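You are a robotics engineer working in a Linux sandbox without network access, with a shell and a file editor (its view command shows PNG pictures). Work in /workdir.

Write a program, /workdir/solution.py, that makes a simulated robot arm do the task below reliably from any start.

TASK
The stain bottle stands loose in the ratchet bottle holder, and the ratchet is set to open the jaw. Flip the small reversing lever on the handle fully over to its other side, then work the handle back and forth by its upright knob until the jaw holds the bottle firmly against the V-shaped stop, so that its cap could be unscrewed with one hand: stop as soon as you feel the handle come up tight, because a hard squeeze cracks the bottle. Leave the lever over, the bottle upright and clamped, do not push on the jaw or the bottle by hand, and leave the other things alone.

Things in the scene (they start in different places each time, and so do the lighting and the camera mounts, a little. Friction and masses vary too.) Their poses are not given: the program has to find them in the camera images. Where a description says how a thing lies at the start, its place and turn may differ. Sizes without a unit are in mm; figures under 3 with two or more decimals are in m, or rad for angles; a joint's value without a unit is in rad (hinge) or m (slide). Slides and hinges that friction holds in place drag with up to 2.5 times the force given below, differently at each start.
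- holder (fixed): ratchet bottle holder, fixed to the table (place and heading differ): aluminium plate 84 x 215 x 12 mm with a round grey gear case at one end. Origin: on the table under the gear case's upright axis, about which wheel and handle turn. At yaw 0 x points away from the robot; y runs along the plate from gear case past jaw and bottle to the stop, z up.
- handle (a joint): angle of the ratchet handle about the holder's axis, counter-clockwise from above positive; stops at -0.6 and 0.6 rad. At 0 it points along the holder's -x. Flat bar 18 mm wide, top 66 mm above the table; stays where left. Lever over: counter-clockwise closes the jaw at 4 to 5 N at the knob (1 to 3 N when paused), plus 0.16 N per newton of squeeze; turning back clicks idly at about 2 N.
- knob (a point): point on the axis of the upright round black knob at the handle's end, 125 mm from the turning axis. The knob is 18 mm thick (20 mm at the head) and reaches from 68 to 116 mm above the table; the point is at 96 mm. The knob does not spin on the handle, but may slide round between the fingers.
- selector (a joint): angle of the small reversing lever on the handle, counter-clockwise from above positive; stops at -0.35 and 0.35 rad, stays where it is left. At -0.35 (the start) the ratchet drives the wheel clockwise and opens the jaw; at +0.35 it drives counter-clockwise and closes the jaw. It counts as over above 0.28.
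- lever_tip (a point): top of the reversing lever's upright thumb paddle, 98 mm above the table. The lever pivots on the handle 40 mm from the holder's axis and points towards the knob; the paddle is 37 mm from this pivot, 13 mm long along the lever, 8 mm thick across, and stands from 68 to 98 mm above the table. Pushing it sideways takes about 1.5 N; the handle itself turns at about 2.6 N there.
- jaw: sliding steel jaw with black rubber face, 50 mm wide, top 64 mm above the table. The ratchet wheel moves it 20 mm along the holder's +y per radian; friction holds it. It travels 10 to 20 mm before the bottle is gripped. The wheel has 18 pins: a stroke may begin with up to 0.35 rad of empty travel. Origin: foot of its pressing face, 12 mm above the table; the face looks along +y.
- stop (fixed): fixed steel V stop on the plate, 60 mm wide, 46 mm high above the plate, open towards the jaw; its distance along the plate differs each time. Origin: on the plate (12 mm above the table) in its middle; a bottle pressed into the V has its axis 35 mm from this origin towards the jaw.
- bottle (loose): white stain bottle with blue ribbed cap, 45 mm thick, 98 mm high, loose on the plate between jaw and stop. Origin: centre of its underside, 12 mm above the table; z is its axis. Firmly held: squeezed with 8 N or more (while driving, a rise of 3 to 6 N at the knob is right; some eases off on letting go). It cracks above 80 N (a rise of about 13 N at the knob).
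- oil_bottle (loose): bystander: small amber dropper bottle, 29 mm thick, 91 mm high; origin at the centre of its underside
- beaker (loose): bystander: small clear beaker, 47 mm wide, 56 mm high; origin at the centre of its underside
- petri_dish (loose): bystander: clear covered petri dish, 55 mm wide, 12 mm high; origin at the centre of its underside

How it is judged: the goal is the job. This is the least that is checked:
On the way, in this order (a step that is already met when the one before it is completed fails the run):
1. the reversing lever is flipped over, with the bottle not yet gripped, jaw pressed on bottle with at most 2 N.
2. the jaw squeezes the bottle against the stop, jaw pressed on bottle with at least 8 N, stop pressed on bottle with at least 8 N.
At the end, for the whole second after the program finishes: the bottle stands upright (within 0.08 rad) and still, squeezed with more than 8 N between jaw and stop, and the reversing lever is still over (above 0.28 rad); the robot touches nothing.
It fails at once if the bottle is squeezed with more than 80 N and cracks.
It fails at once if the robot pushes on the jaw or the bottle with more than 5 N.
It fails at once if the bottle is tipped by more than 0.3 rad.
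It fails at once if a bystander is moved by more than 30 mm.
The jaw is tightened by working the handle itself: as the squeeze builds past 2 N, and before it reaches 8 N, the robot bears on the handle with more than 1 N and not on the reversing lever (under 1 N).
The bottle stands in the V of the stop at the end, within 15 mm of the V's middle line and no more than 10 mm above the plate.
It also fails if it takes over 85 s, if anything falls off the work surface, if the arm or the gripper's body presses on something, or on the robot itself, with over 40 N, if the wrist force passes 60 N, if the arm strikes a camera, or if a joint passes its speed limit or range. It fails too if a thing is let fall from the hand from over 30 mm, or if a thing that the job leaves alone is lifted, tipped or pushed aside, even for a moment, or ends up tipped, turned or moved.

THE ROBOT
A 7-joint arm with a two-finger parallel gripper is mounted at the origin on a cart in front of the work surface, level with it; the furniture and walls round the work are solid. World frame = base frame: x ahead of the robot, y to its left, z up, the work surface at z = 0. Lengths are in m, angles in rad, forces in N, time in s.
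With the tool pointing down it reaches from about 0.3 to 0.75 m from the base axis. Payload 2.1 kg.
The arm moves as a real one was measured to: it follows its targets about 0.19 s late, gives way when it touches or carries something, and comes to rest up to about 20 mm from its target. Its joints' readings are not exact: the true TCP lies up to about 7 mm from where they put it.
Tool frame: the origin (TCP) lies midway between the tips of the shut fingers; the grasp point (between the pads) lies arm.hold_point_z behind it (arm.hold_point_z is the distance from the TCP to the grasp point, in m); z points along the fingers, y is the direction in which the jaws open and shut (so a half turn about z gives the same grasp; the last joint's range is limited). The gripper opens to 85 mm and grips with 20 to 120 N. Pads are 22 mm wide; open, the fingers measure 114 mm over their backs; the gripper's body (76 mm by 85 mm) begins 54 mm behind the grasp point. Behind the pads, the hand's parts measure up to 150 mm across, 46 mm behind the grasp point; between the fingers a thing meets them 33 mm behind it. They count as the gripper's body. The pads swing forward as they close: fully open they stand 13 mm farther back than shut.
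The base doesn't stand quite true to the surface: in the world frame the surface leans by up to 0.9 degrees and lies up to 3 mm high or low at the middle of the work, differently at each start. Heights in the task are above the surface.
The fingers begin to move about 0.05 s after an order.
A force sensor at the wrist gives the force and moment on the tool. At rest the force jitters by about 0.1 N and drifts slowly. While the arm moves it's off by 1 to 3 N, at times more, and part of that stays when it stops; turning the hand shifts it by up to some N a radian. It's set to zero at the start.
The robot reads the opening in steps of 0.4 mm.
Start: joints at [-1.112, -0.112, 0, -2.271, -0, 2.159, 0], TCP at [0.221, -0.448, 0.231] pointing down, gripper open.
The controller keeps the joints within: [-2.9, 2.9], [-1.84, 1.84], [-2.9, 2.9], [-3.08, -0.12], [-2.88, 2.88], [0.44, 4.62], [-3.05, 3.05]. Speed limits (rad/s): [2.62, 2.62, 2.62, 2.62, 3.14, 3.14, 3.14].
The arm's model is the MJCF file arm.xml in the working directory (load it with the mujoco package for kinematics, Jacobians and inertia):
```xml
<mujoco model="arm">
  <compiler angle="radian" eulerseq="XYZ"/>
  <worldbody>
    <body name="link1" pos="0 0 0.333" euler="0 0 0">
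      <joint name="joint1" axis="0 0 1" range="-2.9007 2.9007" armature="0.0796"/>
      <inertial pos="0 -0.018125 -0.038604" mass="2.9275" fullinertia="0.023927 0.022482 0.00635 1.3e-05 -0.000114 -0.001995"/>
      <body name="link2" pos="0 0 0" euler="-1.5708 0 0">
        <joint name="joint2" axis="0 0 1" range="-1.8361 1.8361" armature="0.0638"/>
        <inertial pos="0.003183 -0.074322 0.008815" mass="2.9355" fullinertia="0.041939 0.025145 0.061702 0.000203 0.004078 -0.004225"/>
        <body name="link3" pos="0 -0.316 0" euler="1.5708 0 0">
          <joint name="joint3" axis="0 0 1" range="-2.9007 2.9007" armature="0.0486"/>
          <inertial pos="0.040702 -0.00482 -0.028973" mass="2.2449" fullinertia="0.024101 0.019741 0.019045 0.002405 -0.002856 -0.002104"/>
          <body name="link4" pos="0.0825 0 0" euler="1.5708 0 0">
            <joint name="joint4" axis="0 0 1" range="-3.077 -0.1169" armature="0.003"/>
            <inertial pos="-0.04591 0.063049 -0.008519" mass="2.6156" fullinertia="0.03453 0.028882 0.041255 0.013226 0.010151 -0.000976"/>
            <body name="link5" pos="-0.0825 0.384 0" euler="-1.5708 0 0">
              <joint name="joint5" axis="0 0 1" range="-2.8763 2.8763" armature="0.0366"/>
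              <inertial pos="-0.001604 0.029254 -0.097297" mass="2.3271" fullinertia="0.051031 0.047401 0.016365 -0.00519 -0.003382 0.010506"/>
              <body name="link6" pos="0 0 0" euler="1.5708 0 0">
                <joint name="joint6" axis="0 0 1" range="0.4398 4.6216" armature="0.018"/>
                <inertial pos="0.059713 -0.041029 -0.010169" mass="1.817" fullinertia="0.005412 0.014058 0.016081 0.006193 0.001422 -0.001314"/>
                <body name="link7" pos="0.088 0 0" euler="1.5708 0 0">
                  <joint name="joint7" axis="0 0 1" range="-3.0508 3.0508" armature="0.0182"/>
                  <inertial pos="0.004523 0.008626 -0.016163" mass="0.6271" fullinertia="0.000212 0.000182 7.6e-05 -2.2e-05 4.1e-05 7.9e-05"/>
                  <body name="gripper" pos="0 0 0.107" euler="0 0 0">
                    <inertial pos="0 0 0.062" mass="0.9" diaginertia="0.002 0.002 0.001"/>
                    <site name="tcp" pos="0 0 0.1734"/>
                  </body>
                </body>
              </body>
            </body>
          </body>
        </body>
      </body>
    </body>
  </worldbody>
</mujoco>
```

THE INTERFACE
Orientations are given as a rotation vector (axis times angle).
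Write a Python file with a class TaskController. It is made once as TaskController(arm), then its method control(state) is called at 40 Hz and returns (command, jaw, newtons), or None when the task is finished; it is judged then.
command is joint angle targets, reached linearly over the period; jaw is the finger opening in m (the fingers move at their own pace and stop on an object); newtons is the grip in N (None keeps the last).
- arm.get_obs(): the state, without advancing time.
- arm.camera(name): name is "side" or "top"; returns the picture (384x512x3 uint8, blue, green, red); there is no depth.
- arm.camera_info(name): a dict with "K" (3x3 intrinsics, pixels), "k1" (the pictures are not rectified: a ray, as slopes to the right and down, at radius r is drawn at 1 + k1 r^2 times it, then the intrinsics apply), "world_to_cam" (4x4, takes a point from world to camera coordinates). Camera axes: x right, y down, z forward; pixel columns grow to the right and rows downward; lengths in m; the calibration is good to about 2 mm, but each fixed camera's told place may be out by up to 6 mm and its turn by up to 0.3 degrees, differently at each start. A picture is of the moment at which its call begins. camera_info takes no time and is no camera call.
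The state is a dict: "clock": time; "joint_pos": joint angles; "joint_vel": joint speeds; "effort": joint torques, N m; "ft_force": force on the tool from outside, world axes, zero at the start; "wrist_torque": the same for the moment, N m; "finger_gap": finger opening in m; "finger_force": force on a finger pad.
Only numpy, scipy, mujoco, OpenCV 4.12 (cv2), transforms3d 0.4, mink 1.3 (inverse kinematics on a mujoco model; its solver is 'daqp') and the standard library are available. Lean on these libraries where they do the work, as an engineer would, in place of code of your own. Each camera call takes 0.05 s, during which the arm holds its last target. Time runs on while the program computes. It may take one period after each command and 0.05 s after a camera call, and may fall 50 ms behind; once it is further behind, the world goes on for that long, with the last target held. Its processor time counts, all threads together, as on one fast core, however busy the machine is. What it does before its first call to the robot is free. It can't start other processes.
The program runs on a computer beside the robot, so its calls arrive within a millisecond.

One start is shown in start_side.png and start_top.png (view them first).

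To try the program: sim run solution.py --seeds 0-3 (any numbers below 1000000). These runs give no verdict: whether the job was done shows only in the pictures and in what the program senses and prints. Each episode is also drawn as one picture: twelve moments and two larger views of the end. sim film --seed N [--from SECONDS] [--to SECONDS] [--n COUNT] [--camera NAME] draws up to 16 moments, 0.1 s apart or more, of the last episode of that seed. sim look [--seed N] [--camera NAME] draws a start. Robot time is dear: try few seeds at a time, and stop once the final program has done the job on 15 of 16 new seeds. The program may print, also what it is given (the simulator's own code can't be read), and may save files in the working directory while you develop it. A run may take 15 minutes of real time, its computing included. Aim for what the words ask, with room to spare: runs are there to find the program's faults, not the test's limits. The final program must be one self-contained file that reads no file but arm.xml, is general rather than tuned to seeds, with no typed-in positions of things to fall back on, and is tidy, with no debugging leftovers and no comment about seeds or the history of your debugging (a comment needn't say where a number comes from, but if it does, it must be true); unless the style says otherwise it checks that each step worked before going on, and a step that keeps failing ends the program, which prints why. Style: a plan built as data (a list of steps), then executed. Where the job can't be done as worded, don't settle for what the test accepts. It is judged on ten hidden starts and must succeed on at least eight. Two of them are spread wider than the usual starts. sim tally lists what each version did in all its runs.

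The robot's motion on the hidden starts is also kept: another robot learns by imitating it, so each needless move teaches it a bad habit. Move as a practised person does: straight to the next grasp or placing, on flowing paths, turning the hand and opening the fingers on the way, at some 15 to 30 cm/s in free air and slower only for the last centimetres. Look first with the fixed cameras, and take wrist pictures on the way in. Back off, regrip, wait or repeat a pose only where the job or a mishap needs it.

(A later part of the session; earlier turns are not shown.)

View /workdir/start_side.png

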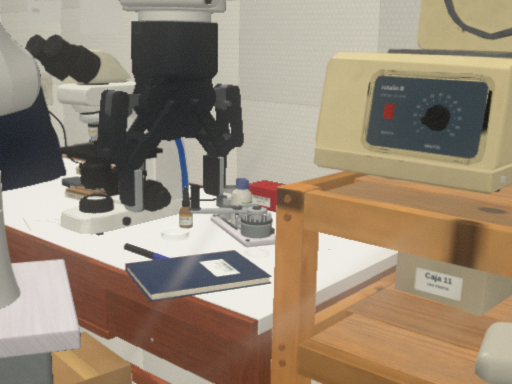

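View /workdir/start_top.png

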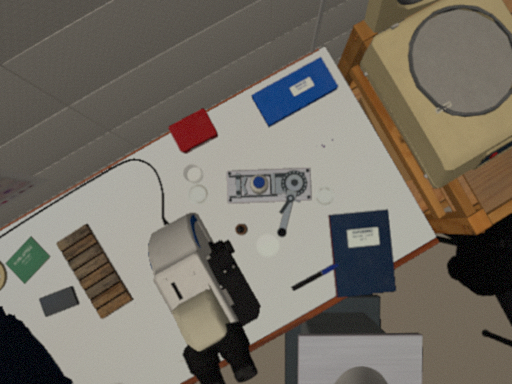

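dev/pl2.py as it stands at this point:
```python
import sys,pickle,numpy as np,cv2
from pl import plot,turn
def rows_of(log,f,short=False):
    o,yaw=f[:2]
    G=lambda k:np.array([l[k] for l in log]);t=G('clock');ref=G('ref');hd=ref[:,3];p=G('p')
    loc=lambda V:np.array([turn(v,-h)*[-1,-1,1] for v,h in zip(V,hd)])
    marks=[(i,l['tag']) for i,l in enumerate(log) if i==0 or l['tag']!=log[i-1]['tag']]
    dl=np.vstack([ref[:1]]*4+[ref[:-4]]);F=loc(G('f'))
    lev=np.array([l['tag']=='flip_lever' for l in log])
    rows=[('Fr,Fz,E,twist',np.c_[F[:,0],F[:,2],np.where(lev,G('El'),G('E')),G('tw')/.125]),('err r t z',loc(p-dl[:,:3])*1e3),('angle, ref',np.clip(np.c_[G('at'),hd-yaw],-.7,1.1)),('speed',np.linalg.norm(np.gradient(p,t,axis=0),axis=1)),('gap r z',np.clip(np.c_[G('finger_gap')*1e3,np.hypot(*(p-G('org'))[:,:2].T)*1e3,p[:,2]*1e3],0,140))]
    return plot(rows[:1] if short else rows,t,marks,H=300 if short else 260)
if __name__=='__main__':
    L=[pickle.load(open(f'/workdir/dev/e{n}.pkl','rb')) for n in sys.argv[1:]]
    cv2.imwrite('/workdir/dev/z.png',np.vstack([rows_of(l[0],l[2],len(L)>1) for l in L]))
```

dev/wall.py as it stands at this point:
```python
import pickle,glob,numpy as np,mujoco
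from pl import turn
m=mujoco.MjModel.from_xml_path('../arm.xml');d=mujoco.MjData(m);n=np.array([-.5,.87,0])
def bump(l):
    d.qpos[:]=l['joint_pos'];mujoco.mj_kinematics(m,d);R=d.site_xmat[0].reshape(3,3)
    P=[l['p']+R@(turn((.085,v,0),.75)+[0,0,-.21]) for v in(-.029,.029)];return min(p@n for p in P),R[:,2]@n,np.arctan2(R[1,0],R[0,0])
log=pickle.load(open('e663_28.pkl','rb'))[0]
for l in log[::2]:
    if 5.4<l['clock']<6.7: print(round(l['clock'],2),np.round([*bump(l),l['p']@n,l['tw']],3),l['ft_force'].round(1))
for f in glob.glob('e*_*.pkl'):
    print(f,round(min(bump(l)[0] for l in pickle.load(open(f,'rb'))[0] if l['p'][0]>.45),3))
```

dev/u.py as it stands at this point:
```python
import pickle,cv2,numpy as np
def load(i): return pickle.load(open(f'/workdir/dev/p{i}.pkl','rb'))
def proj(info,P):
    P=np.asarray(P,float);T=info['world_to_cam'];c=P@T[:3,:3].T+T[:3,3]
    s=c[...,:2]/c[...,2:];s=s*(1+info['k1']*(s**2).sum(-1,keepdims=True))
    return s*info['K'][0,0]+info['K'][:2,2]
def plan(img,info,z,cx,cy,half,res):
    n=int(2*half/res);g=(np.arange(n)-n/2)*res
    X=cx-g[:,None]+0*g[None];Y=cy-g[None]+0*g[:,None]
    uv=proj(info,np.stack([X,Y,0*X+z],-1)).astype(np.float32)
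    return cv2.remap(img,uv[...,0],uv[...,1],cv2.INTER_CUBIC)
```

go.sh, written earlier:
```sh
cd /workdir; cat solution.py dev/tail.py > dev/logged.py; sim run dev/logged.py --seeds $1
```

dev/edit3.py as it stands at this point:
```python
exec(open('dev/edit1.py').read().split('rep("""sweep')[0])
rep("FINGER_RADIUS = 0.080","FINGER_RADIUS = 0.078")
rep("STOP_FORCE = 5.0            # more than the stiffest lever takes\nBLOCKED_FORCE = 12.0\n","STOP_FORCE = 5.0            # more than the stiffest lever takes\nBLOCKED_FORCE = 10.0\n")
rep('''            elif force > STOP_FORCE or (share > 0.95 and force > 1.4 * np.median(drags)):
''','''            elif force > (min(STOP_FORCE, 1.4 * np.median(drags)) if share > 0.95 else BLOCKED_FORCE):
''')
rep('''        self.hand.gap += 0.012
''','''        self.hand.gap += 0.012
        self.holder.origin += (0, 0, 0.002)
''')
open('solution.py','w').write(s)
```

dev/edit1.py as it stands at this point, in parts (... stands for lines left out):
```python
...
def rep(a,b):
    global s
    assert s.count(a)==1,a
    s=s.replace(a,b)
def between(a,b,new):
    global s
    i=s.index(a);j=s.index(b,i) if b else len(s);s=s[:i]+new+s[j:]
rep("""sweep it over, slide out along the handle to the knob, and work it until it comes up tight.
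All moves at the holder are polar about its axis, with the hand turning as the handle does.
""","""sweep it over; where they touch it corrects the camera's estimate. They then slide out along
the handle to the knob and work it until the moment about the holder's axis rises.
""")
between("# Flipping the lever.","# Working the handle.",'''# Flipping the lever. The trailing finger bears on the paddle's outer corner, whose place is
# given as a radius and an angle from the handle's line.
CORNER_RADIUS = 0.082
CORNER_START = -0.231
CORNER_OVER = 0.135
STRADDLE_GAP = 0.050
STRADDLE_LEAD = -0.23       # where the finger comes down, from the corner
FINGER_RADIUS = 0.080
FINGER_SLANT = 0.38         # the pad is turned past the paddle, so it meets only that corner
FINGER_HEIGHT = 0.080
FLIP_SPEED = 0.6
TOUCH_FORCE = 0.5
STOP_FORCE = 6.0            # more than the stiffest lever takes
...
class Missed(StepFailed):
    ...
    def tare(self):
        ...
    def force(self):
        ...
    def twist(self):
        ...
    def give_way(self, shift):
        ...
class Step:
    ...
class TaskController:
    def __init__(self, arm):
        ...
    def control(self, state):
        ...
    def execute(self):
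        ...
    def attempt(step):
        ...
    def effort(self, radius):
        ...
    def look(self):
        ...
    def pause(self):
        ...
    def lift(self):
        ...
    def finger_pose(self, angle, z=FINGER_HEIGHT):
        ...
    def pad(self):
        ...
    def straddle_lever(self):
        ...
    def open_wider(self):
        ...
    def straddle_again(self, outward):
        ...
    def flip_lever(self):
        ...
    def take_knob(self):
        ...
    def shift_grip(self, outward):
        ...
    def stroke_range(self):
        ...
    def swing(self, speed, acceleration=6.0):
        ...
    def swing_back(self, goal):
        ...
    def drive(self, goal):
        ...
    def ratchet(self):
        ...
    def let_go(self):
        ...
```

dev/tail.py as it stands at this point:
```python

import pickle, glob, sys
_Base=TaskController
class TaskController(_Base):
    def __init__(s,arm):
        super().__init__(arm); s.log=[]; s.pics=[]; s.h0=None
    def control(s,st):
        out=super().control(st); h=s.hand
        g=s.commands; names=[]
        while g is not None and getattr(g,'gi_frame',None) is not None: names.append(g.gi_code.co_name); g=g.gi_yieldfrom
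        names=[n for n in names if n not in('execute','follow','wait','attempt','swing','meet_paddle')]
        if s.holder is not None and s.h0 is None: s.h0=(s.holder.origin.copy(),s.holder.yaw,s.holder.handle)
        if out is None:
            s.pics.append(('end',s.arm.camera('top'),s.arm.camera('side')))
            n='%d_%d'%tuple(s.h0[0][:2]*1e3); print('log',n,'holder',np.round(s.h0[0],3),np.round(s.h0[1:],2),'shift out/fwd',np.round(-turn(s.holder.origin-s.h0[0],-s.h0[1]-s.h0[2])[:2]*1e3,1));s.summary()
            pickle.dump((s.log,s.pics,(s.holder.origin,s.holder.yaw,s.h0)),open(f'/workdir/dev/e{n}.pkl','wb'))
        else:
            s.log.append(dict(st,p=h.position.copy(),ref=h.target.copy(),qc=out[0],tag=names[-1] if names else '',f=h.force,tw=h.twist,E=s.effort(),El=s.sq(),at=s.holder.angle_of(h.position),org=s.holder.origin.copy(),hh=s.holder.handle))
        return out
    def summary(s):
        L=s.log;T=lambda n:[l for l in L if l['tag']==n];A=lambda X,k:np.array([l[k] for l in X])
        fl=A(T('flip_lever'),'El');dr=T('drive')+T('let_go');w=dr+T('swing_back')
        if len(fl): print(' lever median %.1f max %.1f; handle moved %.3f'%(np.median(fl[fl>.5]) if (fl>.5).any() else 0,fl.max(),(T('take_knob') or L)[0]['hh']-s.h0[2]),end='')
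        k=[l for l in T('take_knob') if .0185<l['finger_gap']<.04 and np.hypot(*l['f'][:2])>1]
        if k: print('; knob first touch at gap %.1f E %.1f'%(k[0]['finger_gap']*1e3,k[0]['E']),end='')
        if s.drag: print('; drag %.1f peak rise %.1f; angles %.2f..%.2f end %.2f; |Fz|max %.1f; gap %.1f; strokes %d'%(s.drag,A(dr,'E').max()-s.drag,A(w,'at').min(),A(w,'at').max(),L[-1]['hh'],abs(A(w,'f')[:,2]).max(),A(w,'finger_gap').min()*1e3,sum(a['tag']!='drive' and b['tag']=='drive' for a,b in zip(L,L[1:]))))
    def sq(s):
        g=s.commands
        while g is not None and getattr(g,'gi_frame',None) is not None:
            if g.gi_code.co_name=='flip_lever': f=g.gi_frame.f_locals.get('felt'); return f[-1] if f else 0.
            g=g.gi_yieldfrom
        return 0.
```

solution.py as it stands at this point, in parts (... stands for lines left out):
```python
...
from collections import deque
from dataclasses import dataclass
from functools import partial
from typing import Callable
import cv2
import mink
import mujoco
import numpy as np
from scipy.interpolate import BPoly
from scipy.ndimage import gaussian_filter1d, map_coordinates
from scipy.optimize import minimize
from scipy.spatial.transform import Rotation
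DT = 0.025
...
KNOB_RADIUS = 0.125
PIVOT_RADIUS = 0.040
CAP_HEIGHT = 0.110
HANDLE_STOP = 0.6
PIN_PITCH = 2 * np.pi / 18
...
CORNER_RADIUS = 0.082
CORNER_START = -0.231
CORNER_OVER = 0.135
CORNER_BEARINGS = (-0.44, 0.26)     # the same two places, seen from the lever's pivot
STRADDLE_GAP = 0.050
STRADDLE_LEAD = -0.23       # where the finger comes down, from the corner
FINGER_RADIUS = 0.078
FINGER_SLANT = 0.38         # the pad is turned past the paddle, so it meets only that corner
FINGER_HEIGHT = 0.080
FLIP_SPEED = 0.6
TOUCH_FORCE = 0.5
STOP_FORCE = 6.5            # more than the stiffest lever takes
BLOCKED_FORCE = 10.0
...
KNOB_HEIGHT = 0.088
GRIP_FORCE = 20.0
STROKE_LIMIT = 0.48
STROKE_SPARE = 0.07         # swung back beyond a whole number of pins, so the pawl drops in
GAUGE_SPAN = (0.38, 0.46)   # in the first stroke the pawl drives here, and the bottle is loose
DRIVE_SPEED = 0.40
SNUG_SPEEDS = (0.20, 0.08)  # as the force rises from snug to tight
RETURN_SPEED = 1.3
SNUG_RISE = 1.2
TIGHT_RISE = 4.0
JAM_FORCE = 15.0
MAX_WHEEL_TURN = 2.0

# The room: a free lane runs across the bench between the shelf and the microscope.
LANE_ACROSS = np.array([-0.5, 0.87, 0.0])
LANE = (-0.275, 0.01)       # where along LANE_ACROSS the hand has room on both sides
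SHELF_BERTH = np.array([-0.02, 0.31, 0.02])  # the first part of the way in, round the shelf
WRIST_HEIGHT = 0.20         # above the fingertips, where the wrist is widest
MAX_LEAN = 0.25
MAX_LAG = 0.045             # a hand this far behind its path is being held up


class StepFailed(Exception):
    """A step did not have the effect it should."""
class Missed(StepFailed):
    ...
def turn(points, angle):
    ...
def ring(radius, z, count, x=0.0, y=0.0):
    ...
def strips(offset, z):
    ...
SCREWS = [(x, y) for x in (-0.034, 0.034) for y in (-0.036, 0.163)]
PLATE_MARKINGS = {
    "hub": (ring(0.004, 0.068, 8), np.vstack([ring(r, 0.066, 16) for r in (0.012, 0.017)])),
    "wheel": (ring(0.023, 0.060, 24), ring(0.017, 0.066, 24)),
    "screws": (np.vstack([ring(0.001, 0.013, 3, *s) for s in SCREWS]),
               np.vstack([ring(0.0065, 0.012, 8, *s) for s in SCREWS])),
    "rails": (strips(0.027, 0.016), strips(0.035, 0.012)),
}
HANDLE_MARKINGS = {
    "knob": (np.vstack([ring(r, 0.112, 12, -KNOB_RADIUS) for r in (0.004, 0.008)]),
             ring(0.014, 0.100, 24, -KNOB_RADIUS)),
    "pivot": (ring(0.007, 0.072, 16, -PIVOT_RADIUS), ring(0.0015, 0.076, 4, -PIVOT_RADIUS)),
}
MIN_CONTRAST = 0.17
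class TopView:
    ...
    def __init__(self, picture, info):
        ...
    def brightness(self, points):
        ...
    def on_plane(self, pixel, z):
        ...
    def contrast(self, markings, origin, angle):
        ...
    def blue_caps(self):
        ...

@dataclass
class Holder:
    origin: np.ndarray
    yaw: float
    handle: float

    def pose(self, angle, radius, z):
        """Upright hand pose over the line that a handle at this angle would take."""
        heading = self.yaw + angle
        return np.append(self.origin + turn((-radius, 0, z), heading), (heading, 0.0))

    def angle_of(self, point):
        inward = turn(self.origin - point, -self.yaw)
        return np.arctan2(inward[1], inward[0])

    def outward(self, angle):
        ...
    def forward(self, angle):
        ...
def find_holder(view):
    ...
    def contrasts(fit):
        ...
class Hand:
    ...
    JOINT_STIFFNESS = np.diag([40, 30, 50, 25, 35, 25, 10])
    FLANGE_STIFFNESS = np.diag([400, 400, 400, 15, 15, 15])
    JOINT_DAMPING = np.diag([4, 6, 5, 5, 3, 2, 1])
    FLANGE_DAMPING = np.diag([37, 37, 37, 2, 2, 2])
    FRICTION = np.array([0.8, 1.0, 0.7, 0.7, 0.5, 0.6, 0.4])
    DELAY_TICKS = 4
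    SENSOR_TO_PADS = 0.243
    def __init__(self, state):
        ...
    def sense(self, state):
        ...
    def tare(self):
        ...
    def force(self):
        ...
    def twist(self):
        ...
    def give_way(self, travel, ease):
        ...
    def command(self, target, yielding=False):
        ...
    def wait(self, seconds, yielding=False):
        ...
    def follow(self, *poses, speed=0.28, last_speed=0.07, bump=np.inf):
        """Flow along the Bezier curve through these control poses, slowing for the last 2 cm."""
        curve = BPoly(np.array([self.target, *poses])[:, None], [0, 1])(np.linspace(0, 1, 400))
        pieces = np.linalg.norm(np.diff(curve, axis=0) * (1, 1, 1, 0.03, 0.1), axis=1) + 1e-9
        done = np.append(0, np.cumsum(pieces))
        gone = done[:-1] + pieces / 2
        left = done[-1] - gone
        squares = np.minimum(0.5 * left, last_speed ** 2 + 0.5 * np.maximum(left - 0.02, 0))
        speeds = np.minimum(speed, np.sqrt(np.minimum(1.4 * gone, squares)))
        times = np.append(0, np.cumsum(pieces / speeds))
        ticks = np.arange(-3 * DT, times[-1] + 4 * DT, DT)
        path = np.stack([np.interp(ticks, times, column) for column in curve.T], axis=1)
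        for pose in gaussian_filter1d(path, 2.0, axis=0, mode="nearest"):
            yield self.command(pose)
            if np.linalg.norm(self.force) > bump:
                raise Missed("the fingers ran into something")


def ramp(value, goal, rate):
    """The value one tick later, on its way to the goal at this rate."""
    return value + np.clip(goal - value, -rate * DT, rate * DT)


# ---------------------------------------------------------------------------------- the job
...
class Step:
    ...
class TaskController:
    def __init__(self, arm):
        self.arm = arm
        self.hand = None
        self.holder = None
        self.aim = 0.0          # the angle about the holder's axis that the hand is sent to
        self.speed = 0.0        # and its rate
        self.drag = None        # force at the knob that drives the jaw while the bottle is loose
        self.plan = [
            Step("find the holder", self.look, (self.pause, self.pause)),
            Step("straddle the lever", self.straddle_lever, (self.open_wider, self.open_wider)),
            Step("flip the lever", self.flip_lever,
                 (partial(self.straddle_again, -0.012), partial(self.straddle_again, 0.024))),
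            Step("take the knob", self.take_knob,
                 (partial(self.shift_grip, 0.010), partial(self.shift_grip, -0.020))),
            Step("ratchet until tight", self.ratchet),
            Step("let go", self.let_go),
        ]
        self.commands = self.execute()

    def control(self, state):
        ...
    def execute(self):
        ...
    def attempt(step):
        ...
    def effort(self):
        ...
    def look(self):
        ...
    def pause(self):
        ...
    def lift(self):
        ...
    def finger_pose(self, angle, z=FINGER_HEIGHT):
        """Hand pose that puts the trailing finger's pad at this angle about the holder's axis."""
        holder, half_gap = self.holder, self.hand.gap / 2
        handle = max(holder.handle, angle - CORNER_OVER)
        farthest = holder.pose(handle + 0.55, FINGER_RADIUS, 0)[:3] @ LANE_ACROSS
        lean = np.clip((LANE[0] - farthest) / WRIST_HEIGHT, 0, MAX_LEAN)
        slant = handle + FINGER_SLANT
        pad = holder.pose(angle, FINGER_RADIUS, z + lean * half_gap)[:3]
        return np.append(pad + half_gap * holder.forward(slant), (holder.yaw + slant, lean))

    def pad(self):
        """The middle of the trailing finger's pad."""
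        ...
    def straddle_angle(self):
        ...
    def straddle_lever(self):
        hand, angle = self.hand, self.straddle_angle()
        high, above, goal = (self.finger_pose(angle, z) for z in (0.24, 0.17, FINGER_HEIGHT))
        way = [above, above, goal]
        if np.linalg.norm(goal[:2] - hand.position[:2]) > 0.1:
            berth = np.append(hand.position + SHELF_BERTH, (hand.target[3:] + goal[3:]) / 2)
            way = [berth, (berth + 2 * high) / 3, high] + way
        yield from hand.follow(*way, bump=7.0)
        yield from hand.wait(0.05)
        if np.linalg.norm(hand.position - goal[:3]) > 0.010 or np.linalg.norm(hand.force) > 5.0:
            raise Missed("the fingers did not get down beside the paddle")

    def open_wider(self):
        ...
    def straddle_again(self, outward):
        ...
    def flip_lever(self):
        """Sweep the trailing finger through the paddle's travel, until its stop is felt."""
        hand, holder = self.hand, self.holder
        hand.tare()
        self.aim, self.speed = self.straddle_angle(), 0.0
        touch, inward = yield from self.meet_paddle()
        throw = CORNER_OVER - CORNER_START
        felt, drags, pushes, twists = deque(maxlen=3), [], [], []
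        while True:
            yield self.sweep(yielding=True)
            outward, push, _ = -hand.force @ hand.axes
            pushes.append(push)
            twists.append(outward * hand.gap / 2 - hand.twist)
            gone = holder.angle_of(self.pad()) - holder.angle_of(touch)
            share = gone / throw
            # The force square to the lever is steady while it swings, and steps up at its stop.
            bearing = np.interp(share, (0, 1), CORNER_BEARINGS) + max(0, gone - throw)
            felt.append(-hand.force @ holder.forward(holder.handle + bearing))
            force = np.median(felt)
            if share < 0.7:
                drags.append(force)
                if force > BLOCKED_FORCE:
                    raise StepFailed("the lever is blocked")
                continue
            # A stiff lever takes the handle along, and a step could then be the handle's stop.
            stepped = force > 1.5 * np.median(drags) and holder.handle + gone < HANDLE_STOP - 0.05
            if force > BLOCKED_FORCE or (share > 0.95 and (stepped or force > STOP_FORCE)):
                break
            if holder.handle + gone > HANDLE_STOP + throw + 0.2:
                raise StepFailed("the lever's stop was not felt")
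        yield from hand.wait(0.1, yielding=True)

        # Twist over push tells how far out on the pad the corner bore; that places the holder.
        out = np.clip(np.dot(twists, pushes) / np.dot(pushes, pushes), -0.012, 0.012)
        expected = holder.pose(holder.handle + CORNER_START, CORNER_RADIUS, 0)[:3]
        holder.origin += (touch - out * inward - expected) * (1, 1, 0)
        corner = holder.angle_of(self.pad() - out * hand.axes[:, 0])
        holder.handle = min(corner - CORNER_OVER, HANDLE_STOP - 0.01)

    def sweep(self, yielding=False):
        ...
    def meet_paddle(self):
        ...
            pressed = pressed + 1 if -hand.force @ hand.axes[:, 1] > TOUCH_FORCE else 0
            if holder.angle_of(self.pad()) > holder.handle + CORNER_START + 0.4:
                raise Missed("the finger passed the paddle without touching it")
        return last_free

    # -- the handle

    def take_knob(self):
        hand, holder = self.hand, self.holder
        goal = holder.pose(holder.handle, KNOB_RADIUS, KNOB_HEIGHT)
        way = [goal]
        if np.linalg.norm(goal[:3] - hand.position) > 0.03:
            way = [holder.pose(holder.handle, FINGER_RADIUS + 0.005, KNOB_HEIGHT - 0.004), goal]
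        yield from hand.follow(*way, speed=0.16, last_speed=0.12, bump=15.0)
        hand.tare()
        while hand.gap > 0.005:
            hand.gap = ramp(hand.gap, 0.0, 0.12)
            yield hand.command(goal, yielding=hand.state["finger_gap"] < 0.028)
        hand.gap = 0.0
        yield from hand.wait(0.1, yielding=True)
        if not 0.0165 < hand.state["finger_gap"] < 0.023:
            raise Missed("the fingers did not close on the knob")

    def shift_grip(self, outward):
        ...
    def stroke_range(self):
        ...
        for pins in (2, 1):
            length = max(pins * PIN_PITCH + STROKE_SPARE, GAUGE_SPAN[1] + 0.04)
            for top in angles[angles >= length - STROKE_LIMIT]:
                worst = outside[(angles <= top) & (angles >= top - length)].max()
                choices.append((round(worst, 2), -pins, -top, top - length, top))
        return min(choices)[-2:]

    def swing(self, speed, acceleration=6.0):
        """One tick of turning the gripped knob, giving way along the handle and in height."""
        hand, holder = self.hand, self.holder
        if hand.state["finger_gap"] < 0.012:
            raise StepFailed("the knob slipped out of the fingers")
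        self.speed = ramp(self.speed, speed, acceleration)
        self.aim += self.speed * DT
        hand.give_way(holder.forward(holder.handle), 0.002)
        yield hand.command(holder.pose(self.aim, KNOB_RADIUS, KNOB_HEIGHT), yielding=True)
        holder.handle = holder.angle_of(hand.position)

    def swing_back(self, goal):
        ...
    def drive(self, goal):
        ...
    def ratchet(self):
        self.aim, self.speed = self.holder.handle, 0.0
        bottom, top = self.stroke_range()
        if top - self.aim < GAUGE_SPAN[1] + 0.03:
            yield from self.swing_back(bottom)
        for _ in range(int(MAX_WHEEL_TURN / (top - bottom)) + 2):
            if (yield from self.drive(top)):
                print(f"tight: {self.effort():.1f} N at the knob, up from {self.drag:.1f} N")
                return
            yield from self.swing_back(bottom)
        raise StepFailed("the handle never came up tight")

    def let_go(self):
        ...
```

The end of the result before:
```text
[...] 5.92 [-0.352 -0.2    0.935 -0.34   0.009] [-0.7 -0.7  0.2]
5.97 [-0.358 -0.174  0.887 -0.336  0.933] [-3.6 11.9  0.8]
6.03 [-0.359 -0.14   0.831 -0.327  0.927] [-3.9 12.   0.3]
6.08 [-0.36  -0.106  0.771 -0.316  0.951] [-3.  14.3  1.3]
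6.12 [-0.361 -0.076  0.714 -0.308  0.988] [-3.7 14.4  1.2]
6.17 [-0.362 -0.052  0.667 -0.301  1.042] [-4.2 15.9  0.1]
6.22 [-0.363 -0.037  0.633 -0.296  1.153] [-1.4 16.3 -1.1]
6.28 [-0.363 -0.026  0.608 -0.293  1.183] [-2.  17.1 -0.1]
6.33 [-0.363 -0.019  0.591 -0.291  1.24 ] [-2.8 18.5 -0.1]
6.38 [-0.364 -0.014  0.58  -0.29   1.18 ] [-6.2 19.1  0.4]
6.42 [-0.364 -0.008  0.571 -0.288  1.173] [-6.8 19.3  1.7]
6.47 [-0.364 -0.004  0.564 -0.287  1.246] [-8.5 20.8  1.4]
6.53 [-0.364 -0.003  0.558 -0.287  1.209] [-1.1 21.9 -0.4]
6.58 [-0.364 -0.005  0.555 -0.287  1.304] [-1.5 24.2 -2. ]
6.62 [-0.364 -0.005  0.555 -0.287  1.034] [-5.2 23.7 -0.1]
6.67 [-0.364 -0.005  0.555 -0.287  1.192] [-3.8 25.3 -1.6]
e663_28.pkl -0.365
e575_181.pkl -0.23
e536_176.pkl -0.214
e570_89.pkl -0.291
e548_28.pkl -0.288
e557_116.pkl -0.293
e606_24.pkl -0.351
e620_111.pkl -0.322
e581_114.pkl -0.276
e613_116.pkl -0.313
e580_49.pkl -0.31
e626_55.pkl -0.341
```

```bash
cd /workdir; cat > dev/edit7.py <<'E'
exec(open('dev/edit1.py').read().split('rep("""sweep')[0])
between("LANE = (-0.275","SHELF_BERTH",'''SHELF_LIMIT = -0.338        # along LANE_ACROSS; no part of the wrist goes below this
MICROSCOPE_LIMIT = 0.01     # and the fingertips do not go above this
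''')
between("WRIST_HEIGHT","MAX_LAG",'''
# The wrist seen from above, at heading 0: a round body, and a bracket that juts out of it.
WRIST_RADIUS = 0.055
BRACKET_CORNERS = np.array([(0.082, -0.037, 0.0), (0.042, -0.079, 0.0)])
WRIST_HEIGHT = 0.21         # above the fingertips
MAX_LEAN = 0.3
''')
rep('''    def pose(self, angle, radius, z):
        """Upright hand pose over the line that a handle at this angle would take."""
        heading = self.yaw + angle
        return np.append(self.origin + turn((-radius, 0, z), heading), (heading, 0.0))
''','''    def point(self, angle, radius, z=0.0):
        """A point on the line that a handle at this angle would take."""
        return self.origin + turn((-radius, 0, z), self.yaw + angle)

    def pose(self, angle, radius, z, lean):
        return np.append(self.point(angle, radius, z), (self.yaw + angle, lean))
''')
rep('''def ramp(value''','''def shelf_lean(position, heading):
    """The lean that keeps the wrist off the shelf, with the fingertips at this position."""
    jut = min(-WRIST_RADIUS, *(turn(BRACKET_CORNERS, heading) @ LANE_ACROSS))
    return np.clip((SHELF_LIMIT - position @ LANE_ACROSS - jut) / WRIST_HEIGHT, 0, MAX_LEAN)


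def ramp(value''')
between("        holder, half_gap = self.holder","    def pad(",'''        holder, half_gap = self.holder, self.hand.gap / 2
        handle = max(holder.handle, angle - CORNER_OVER)
        heading = holder.yaw + handle + FINGER_SLANT
        to_middle = half_gap * holder.forward(handle + FINGER_SLANT)
        farthest = holder.point(handle + CORNER_OVER + 0.05, FINGER_RADIUS) + to_middle
        lean = shelf_lean(farthest, heading)
        pad = holder.point(angle, FINGER_RADIUS, z + lean * half_gap)
        return np.append(pad + to_middle, (heading, lean))

''')
rep("holder.pose(holder.handle + CORNER_START, CORNER_RADIUS, 0)[:3]","holder.point(holder.handle + CORNER_START, CORNER_RADIUS)")
between("    def take_knob","    def swing(",'''    def plan_strokes(self):
        """Choose whole-pin strokes: off the microscope, with little lean, and long, in that order."""
        holder = self.holder
        angles = np.append(np.linspace(-STROKE_LIMIT, STROKE_LIMIT, 49), holder.handle)
        knobs = np.array([holder.point(angle, KNOB_RADIUS) for angle in angles])
        crowding = np.maximum(0, knobs @ LANE_ACROSS - MICROSCOPE_LIMIT)
        leans = np.array([shelf_lean(*at) for at in zip(knobs, holder.yaw + angles)])
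        choices = []
        for pins in (2, 1):
            length = max(pins * PIN_PITCH + STROKE_SPARE, GAUGE_SPAN[1] + 0.04)
            for top in angles[(angles >= length - STROKE_LIMIT) & (angles <= STROKE_LIMIT)]:
                swept = (angles <= top) & (angles >= top - length)
                lean = max(leans[swept].max(), leans[-1])
                cost = (round(crowding[swept].max(), 2), round(lean, 1), -pins, lean, -top)
                choices.append((cost, (top - length, top), lean))
        _, self.stroke, self.lean = min(choices)

    def knob_pose(self, angle):
        return self.holder.pose(angle, KNOB_RADIUS, KNOB_HEIGHT, self.lean)

    def slide_to_knob(self):
        hand, holder = self.hand, self.holder
        self.plan_strokes()
        centred = holder.pose(holder.handle, FINGER_RADIUS + 0.005, KNOB_HEIGHT - 0.004,
                              max(self.lean, hand.target[4]))
        yield from hand.follow(centred, self.knob_pose(holder.handle),
                               speed=0.16, last_speed=0.12, bump=12.0)

    def grip_knob(self):
        hand = self.hand
        hand.tare()
        while hand.gap > 0.005:
            hand.gap = ramp(hand.gap, 0.0, 0.12)
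            yield hand.command(hand.target, yielding=hand.state["finger_gap"] < 0.028)
        hand.gap = 0.0
        yield from hand.wait(0.1, yielding=True)
        if not 0.0165 < hand.state["finger_gap"] < 0.023 + 0.03 * self.lean:
            raise Missed("the fingers did not close on the knob")

    def shift_grip(self, outward):
        self.hand.gap = STRADDLE_GAP
        yield from self.hand.wait(0.2)
        self.holder.origin += outward * self.holder.outward(self.holder.handle)
        yield from self.hand.follow(self.knob_pose(self.holder.handle))

''')
rep("holder.pose(self.aim, KNOB_RADIUS, KNOB_HEIGHT)","self.knob_pose(self.aim)")
rep("bottom, top = self.stroke_range()","bottom, top = self.stroke")
rep('''            Step("take the knob", self.take_knob,
''','''            Step("slide out to the knob", self.slide_to_knob),
            Step("grip the knob", self.grip_knob,
''')
rep("        self.drag = None ","        self.stroke = None      # the handle angles between which it is worked\n        self.lean = 0.0         # of the hand on the knob\n        self.drag = None ")
rep('''            if np.linalg.norm(self.force) > bump:
                raise Missed("the fingers ran into something")''','''            if max(np.linalg.norm(self.force), abs(self.twist) / WRIST_RADIUS) > bump:
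                raise Missed("the hand ran into something")''')
rep('''"""Choose whole-pin strokes: off the microscope, with little lean, and long, in that order."""''','''"""Choose whole-pin strokes: first off the microscope, then with little lean, then long."""''')
open('solution.py','w').write(s)
E
python dev/edit7.py; awk 'length>100{print FILENAME":"NR}' solution.py
sed -i "s/k=\[l for l in T('take_knob')/k=[l for l in T('grip_knob')/; s/(T('take_knob') or L)/(T('slide_to_knob') or L)/; s/print('; drag %.1f/print('; lean %.2f'%s.lean,end='');print('; drag %.1f/" dev/tail.py
python - <<'E'
import sys;sys.path[:0]=['dev','.']
import numpy as np,solution as S,time
print(S.turn(np.array([(.085,.029,0),(.085,-.029,0)]),-.75))
for o,yaw,h in[((.668,.031),.27,.25),((.627,.056),.12,.15),((.607,.024),-.09,.1),((.58,.05),-.5,.2),((.62,.11),.27,-.2),((.52,.19),-.16,-.1),((.5,.22),-.5,-.3),((.66,.02),.6,.6)]:
    c=S.TaskController(None);c.holder=S.Holder(np.array([*o,0]),yaw,h);t=time.time();c.plan_strokes();print(o,yaw,h,np.round(c.stroke,2),round(c.lean,2),round(time.time()-t,4))
E
sh dev/go.sh 1001; cd dev; python pl2.py 663_28; python wall.py | grep e663
```

View /workdir/dev/z.png

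```text
[[ 0.08196108 -0.03672032  0.        ]
 [ 0.04242603 -0.07915827  0.        ]]
(0.668, 0.031) 0.27 0.25 [-0.47  0.3 ] 0.25 0.0013
(0.627, 0.056) 0.12 0.15 [-0.45  0.32] 0.0 0.0011
(0.607, 0.024) -0.09 0.1 [-0.43  0.34] 0.0 0.0011
(0.58, 0.05) -0.5 0.2 [-0.29  0.48] 0.0 0.0011
(0.62, 0.11) 0.27 -0.2 [-0.29  0.48] 0.0 0.0011
(0.52, 0.19) -0.16 -0.1 [-0.29  0.48] 0.0 0.0011
(0.5, 0.22) -0.5 -0.3 [-0.02  0.48] 0.0 0.0011
(0.66, 0.02) 0.6 0.6 [-0.29  0.48] 0.3 0.0011
seed 1001: ran (14.52 s, 0.23 s of it while the program computed)
  peaks (forces smoothed over 0.04 s; joint_speed as a share of its limit): {'wrist_N': 8.09, 'joint_speed': 0.53}
  printed:
    tight: 14.7 N at the knob, up from 10.3 N
    done: the lever is over and the handle came up tight
    log 663_28 holder [0.663 0.028 0.   ] [0.27 0.15] shift out/fwd [-6.5  0.3]
     lever median 4.2 max 6.8; handle moved 0.089; knob first touch at gap 24.1 E 5.2; lean 0.23; drag 10.3 peak rise 4.4; angles -0.28..0.25 end 0.20; |Fz|max 5.8; gap 20.3; strokes 2
seed 1001 drawn, picture: /workdir/pics/film_41_1001.png
1 run
e663_28.pkl -0.338
```

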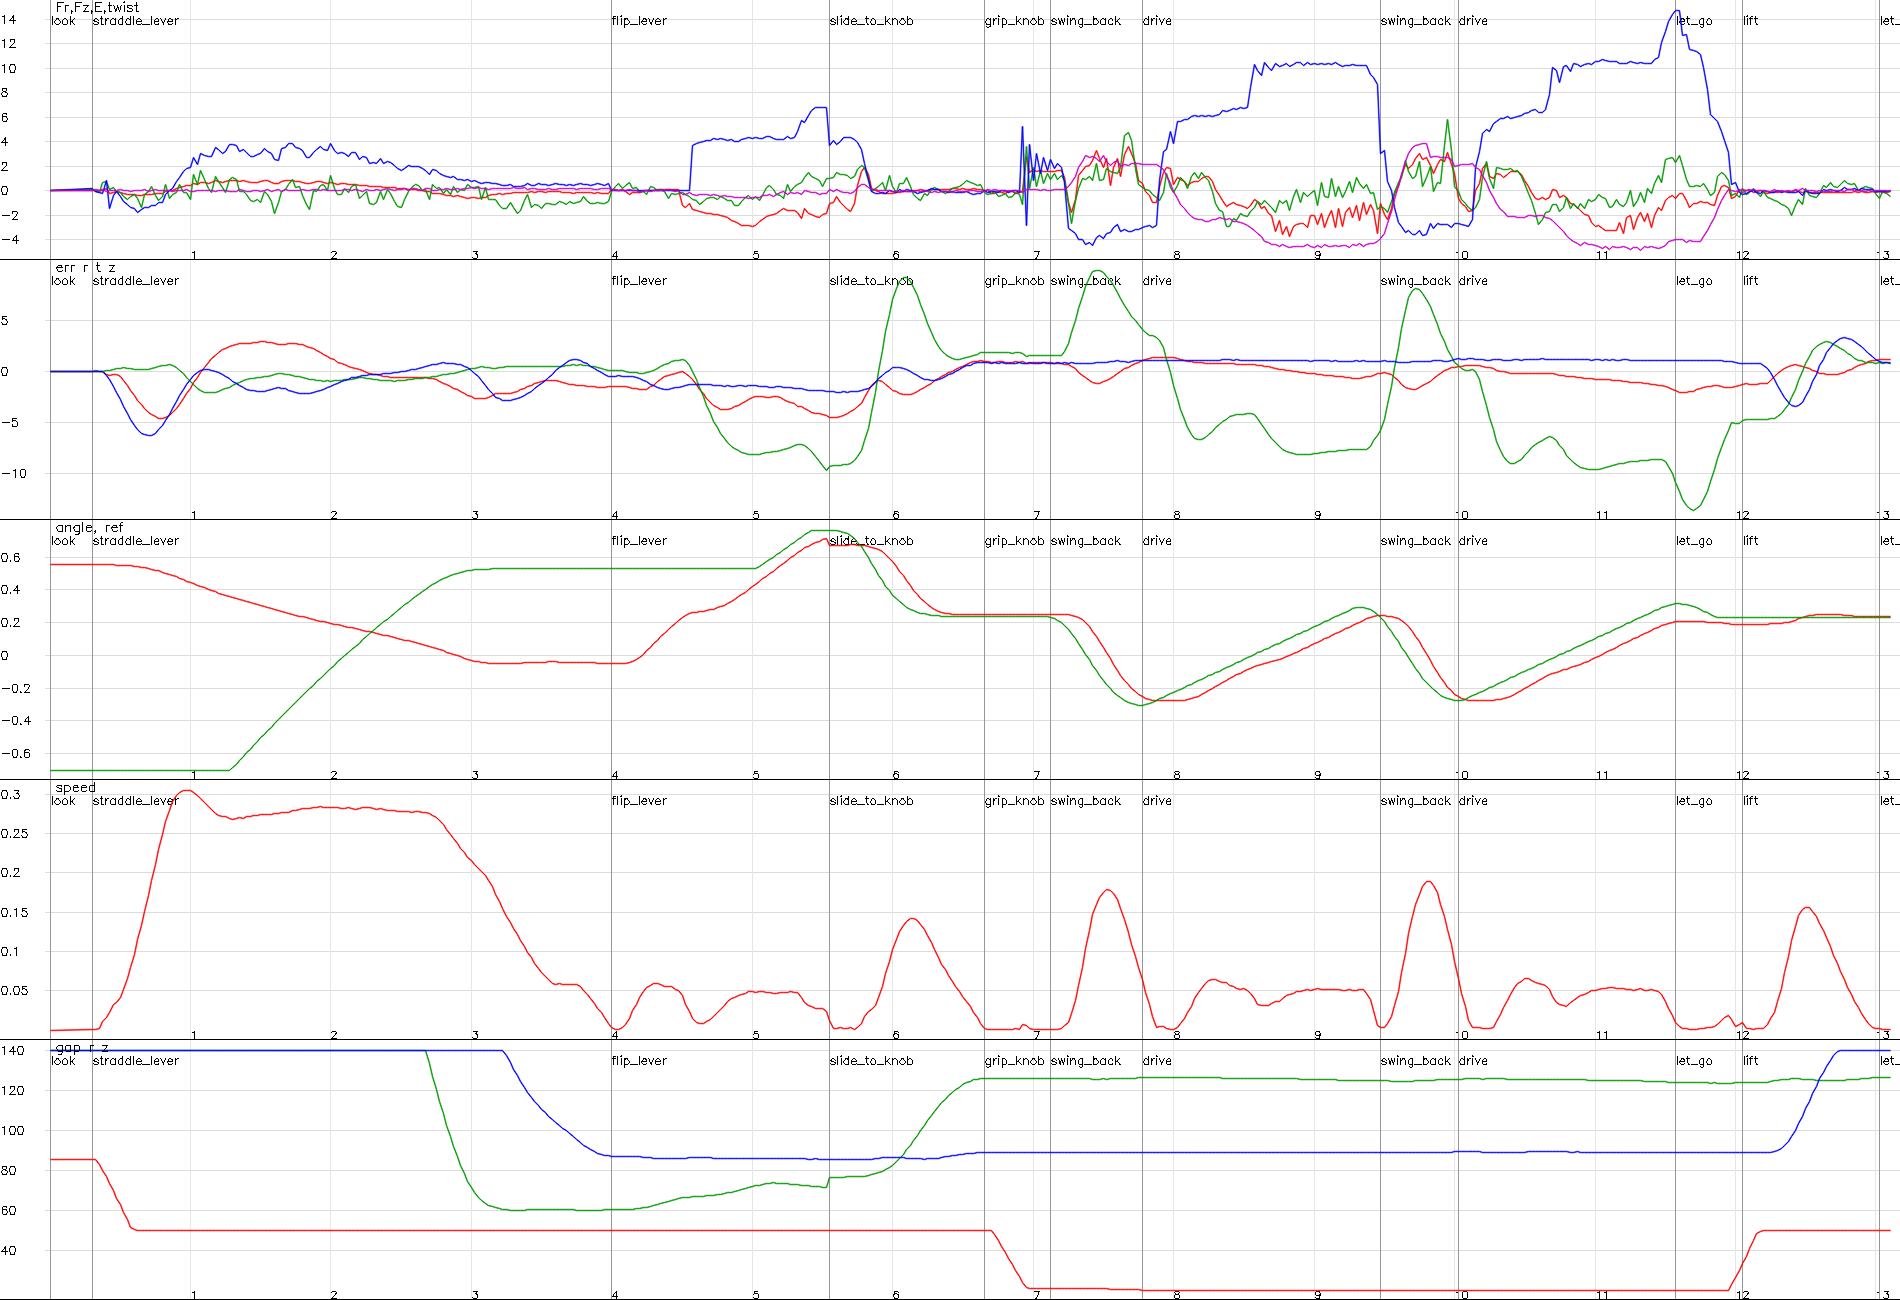

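```bash
cd /workdir; cat > dev/edit8.py <<'E'
exec(open('dev/edit1.py').read().split('rep("""sweep')[0])
rep("return np.clip((SHELF_LIMIT - position @ LANE_ACROSS - jut) / WRIST_HEIGHT, 0, MAX_LEAN)","return max(0.0, (SHELF_LIMIT - position @ LANE_ACROSS - jut) / WRIST_HEIGHT)")
rep("lean = shelf_lean(farthest, heading)","lean = min(shelf_lean(farthest, heading), MAX_LEAN)")
rep('''                cost = (round(crowding[swept].max(), 2), round(lean, 1), -pins, lean, -top)
                choices.append((cost, (top - length, top), lean))''','''                extra_lean = round(lean - leans[-1], 1)
                cost = (round(crowding[swept].max(), 2), extra_lean, -pins, lean, -top)
                choices.append((cost, (top - length, top), min(lean, MAX_LEAN)))''')
open('solution.py','w').write(s)
E
python dev/edit8.py; cd dev/looks; rm -rf pics; for i in $(seq 2000 2149); do f=$(sim look --seed $i --camera top | sed -n 's/picture: //p'); cp $f s$i.png; done; cd /workdir; python - <<'E'
import sys,glob,cv2,numpy as np;sys.path[:0]=['dev','.']
from u import load;import solution as S
def ref(v):
    b,g,r=cv2.split(v.picture);m=((r>1.9*g)&(r>1.8*b)&(r>60)).astype(np.uint8);m[200:]=0;m[:,260:]=0;m=cv2.morphologyEx(m,cv2.MORPH_OPEN,np.ones((5,5)))
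    return v.on_plane(np.argwhere(m).mean(0)[::-1],.04)
r0=np.mean([ref(S.TopView(*load(i)['top'])) for i in range(12)],0)
inf=load(3)['top'][1];R=[]
for f in sorted(glob.glob('dev/looks/s*.png')):
    v=S.TopView(cv2.imread(f),inf);h=S.find_holder(v);c=[v.contrast(S.PLATE_MARKINGS,h.origin,h.yaw),v.contrast(S.HANDLE_MARKINGS,h.origin,h.yaw+h.handle)]
    h.origin+=r0-ref(v);k=h.point(h.handle,.125)
    R.append([int(f[-8:-4]),*h.origin[:2],h.yaw,h.handle,k@S.LANE_ACROSS,S.shelf_lean(k,h.yaw+h.handle),*c,np.hypot(*k[:2])])
R=np.array(R);np.set_printoptions(precision=3,suppress=True,linewidth=200)
print(R.min(0),R.max(0),sep='\n')
for j,sg in((5,-1),(6,-1),(4,1),(4,-1),(3,1),(3,-1),(9,1)):print(j,sg);print(R[np.argsort(sg*R[:,j])[:3]])
E
```

```text
[2000.       0.482   -0.014   -0.505   -0.322   -0.259    0.       0.292    0.36     0.416]
[2149.       0.646    0.235    0.488    0.181    0.022    0.048    0.521    0.86     0.533]
5 -1
[[2033.       0.482    0.211   -0.267    0.102    0.022    0.       0.387    0.699    0.427]
 [2103.       0.538    0.229    0.01    -0.178    0.01     0.       0.405    0.592    0.484]
 [2047.       0.523    0.2     -0.052   -0.289    0.007    0.       0.388    0.705    0.472]]
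6 -1
[[2011.       0.627    0.013    0.116    0.052   -0.259    0.048    0.413    0.501    0.504]
 [2000.       0.53     0.154    0.019   -0.18    -0.052    0.       0.456    0.688    0.442]
 [2002.       0.577    0.185   -0.285   -0.273   -0.017    0.       0.472    0.809    0.533]]
4 1
[[2148.       0.602    0.057    0.201   -0.322   -0.176    0.       0.456    0.819    0.483]
 [2024.       0.581    0.03     0.21    -0.314   -0.191    0.       0.434    0.551    0.458]
 [2029.       0.559    0.062   -0.364   -0.31    -0.109    0.       0.366    0.541    0.482]]
4 -1
[[2126.       0.553    0.175    0.186    0.181   -0.105    0.       0.484    0.786    0.456]
 [2094.       0.565    0.15    -0.204    0.181   -0.087    0.       0.428    0.724    0.466]
 [2036.       0.6      0.145   -0.213    0.179   -0.108    0.       0.388    0.57     0.498]]
3 1
[[2105.       0.586   -0.014   -0.505    0.047   -0.201    0.       0.483    0.761    0.476]
 [2088.       0.593    0.088   -0.366    0.092   -0.131    0.       0.292    0.531    0.488]
 [2029.       0.559    0.062   -0.364   -0.31    -0.109    0.       0.366    0.541    0.482]]
3 -1
[[2032.       0.594    0.205    0.488   -0.303   -0.077    0.       0.487    0.783    0.506]
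 [2101.       0.587    0.162    0.433   -0.243   -0.112    0.       0.475    0.731    0.484]
 [2007.       0.575    0.158    0.424    0.051   -0.144    0.       0.444    0.787    0.474]]
9 1
[[2133.       0.519    0.08     0.001   -0.293   -0.099    0.       0.388    0.456    0.416]
 [2020.       0.542   -0.009   -0.071    0.105   -0.221    0.       0.382    0.609    0.418]
 [2082.       0.541    0.013   -0.189    0.05    -0.182    0.       0.412    0.488    0.418]]
```

```bash
cd /workdir; for s in 2033 2011 2029 2032; do sh dev/go.sh $s | grep -v '^1 run'; done
```

```text
seed 2033: stopped at 7.49 s: the arm or the gripper's body pressed on something with over 40 N (arm wrist1 on microscope_c26) (7.49 s, 0.21 s of it while the program computed)
  peaks (forces smoothed over 0.04 s; joint_speed as a share of its limit): {'wrist_N': 7.08, 'joint_speed': 0.48}
  printed:
    trying again to grip the knob: the fingers did not close on the knob
seed 2033 drawn, picture: /workdir/pics/film_42_2033.png
seed 2011: ran (15.4 s, 0.23 s of it while the program computed)
  peaks (forces smoothed over 0.04 s; joint_speed as a share of its limit): {'wrist_N': 7.91, 'joint_speed': 0.54}
  printed:
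    tight: 15.1 N at the knob, up from 10.0 N
    done: the lever is over and the handle came up tight
    log 628_13 holder [0.629 0.014 0.   ] [0.13 0.05] shift out/fwd [-2.4  5.2]
     lever median 3.3 max 9.0; handle moved 0.257; knob first touch at gap 24.1 E 5.8; lean 0.20; drag 10.0 peak rise 5.2; angles -0.47..0.31 end -0.13; |Fz|max 5.6; gap 19.2; strokes 2
seed 2011 drawn, picture: /workdir/pics/film_43_2011.png
seed 2029: ran (13.05 s, 0.23 s of it while the program computed)
  peaks (forces smoothed over 0.04 s; joint_speed as a share of its limit): {'wrist_N': 7.66, 'joint_speed': 0.54}
  printed:
    tight: 8.8 N at the knob, up from 4.5 N
    done: the lever is over and the handle came up tight
    log 556_57 holder [0.556 0.057 0.   ] [-0.36 -0.29] shift out/fwd [-3.8 -3.2]
     lever median 2.8 max 7.5; handle moved 0.255; knob first touch at gap 30.1 E 4.6; lean 0.00; drag 4.5 peak rise 5.0; angles -0.30..0.49 end -0.18; |Fz|max 5.6; gap 17.7; strokes 2
seed 2029 drawn, picture: /workdir/pics/film_44_2029.png
seed 2032: ran (14.07 s, 0.23 s of it while the program computed)
  peaks (forces smoothed over 0.04 s; joint_speed as a share of its limit): {'wrist_N': 8.76, 'joint_speed': 0.53}
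  printed:
    tight: 11.9 N at the knob, up from 7.0 N
    done: the lever is over and the handle came up tight
    log 590_204 holder [0.59  0.204 0.   ] [ 0.48 -0.31] shift out/fwd [-3.2  1.2]
     lever median 2.4 max 5.8; handle moved 0.053; knob first touch at gap 24.1 E 3.5; lean 0.00; drag 7.0 peak rise 5.6; angles -0.29..0.48 end -0.12; |Fz|max 4.7; gap 17.7; strokes 2
seed 2032 drawn, picture: /workdir/pics/film_45_2032.png
```

View /workdir/pics/film_42_2033.png

```bash
cd /workdir; sim film --seed 2033 --from 5.6 --to 7.4 --n 4 --camera top; sim film --seed 2033 --from 5.6 --to 7.4 --n 4 --camera side
```

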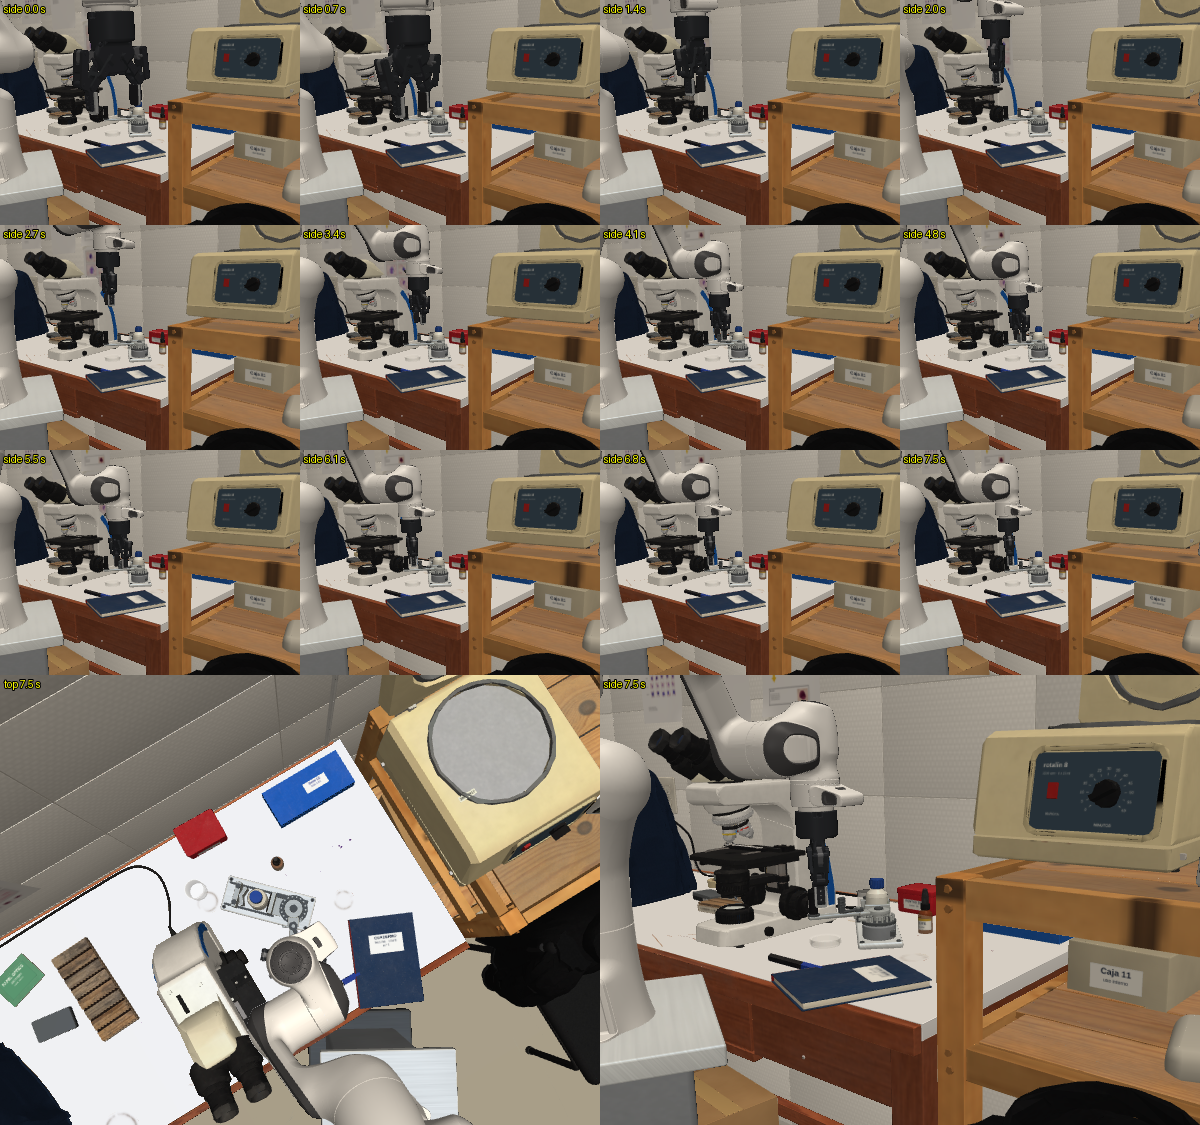

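```text
picture: /workdir/pics/part_3_2033.png
picture: /workdir/pics/part_4_2033.png
```

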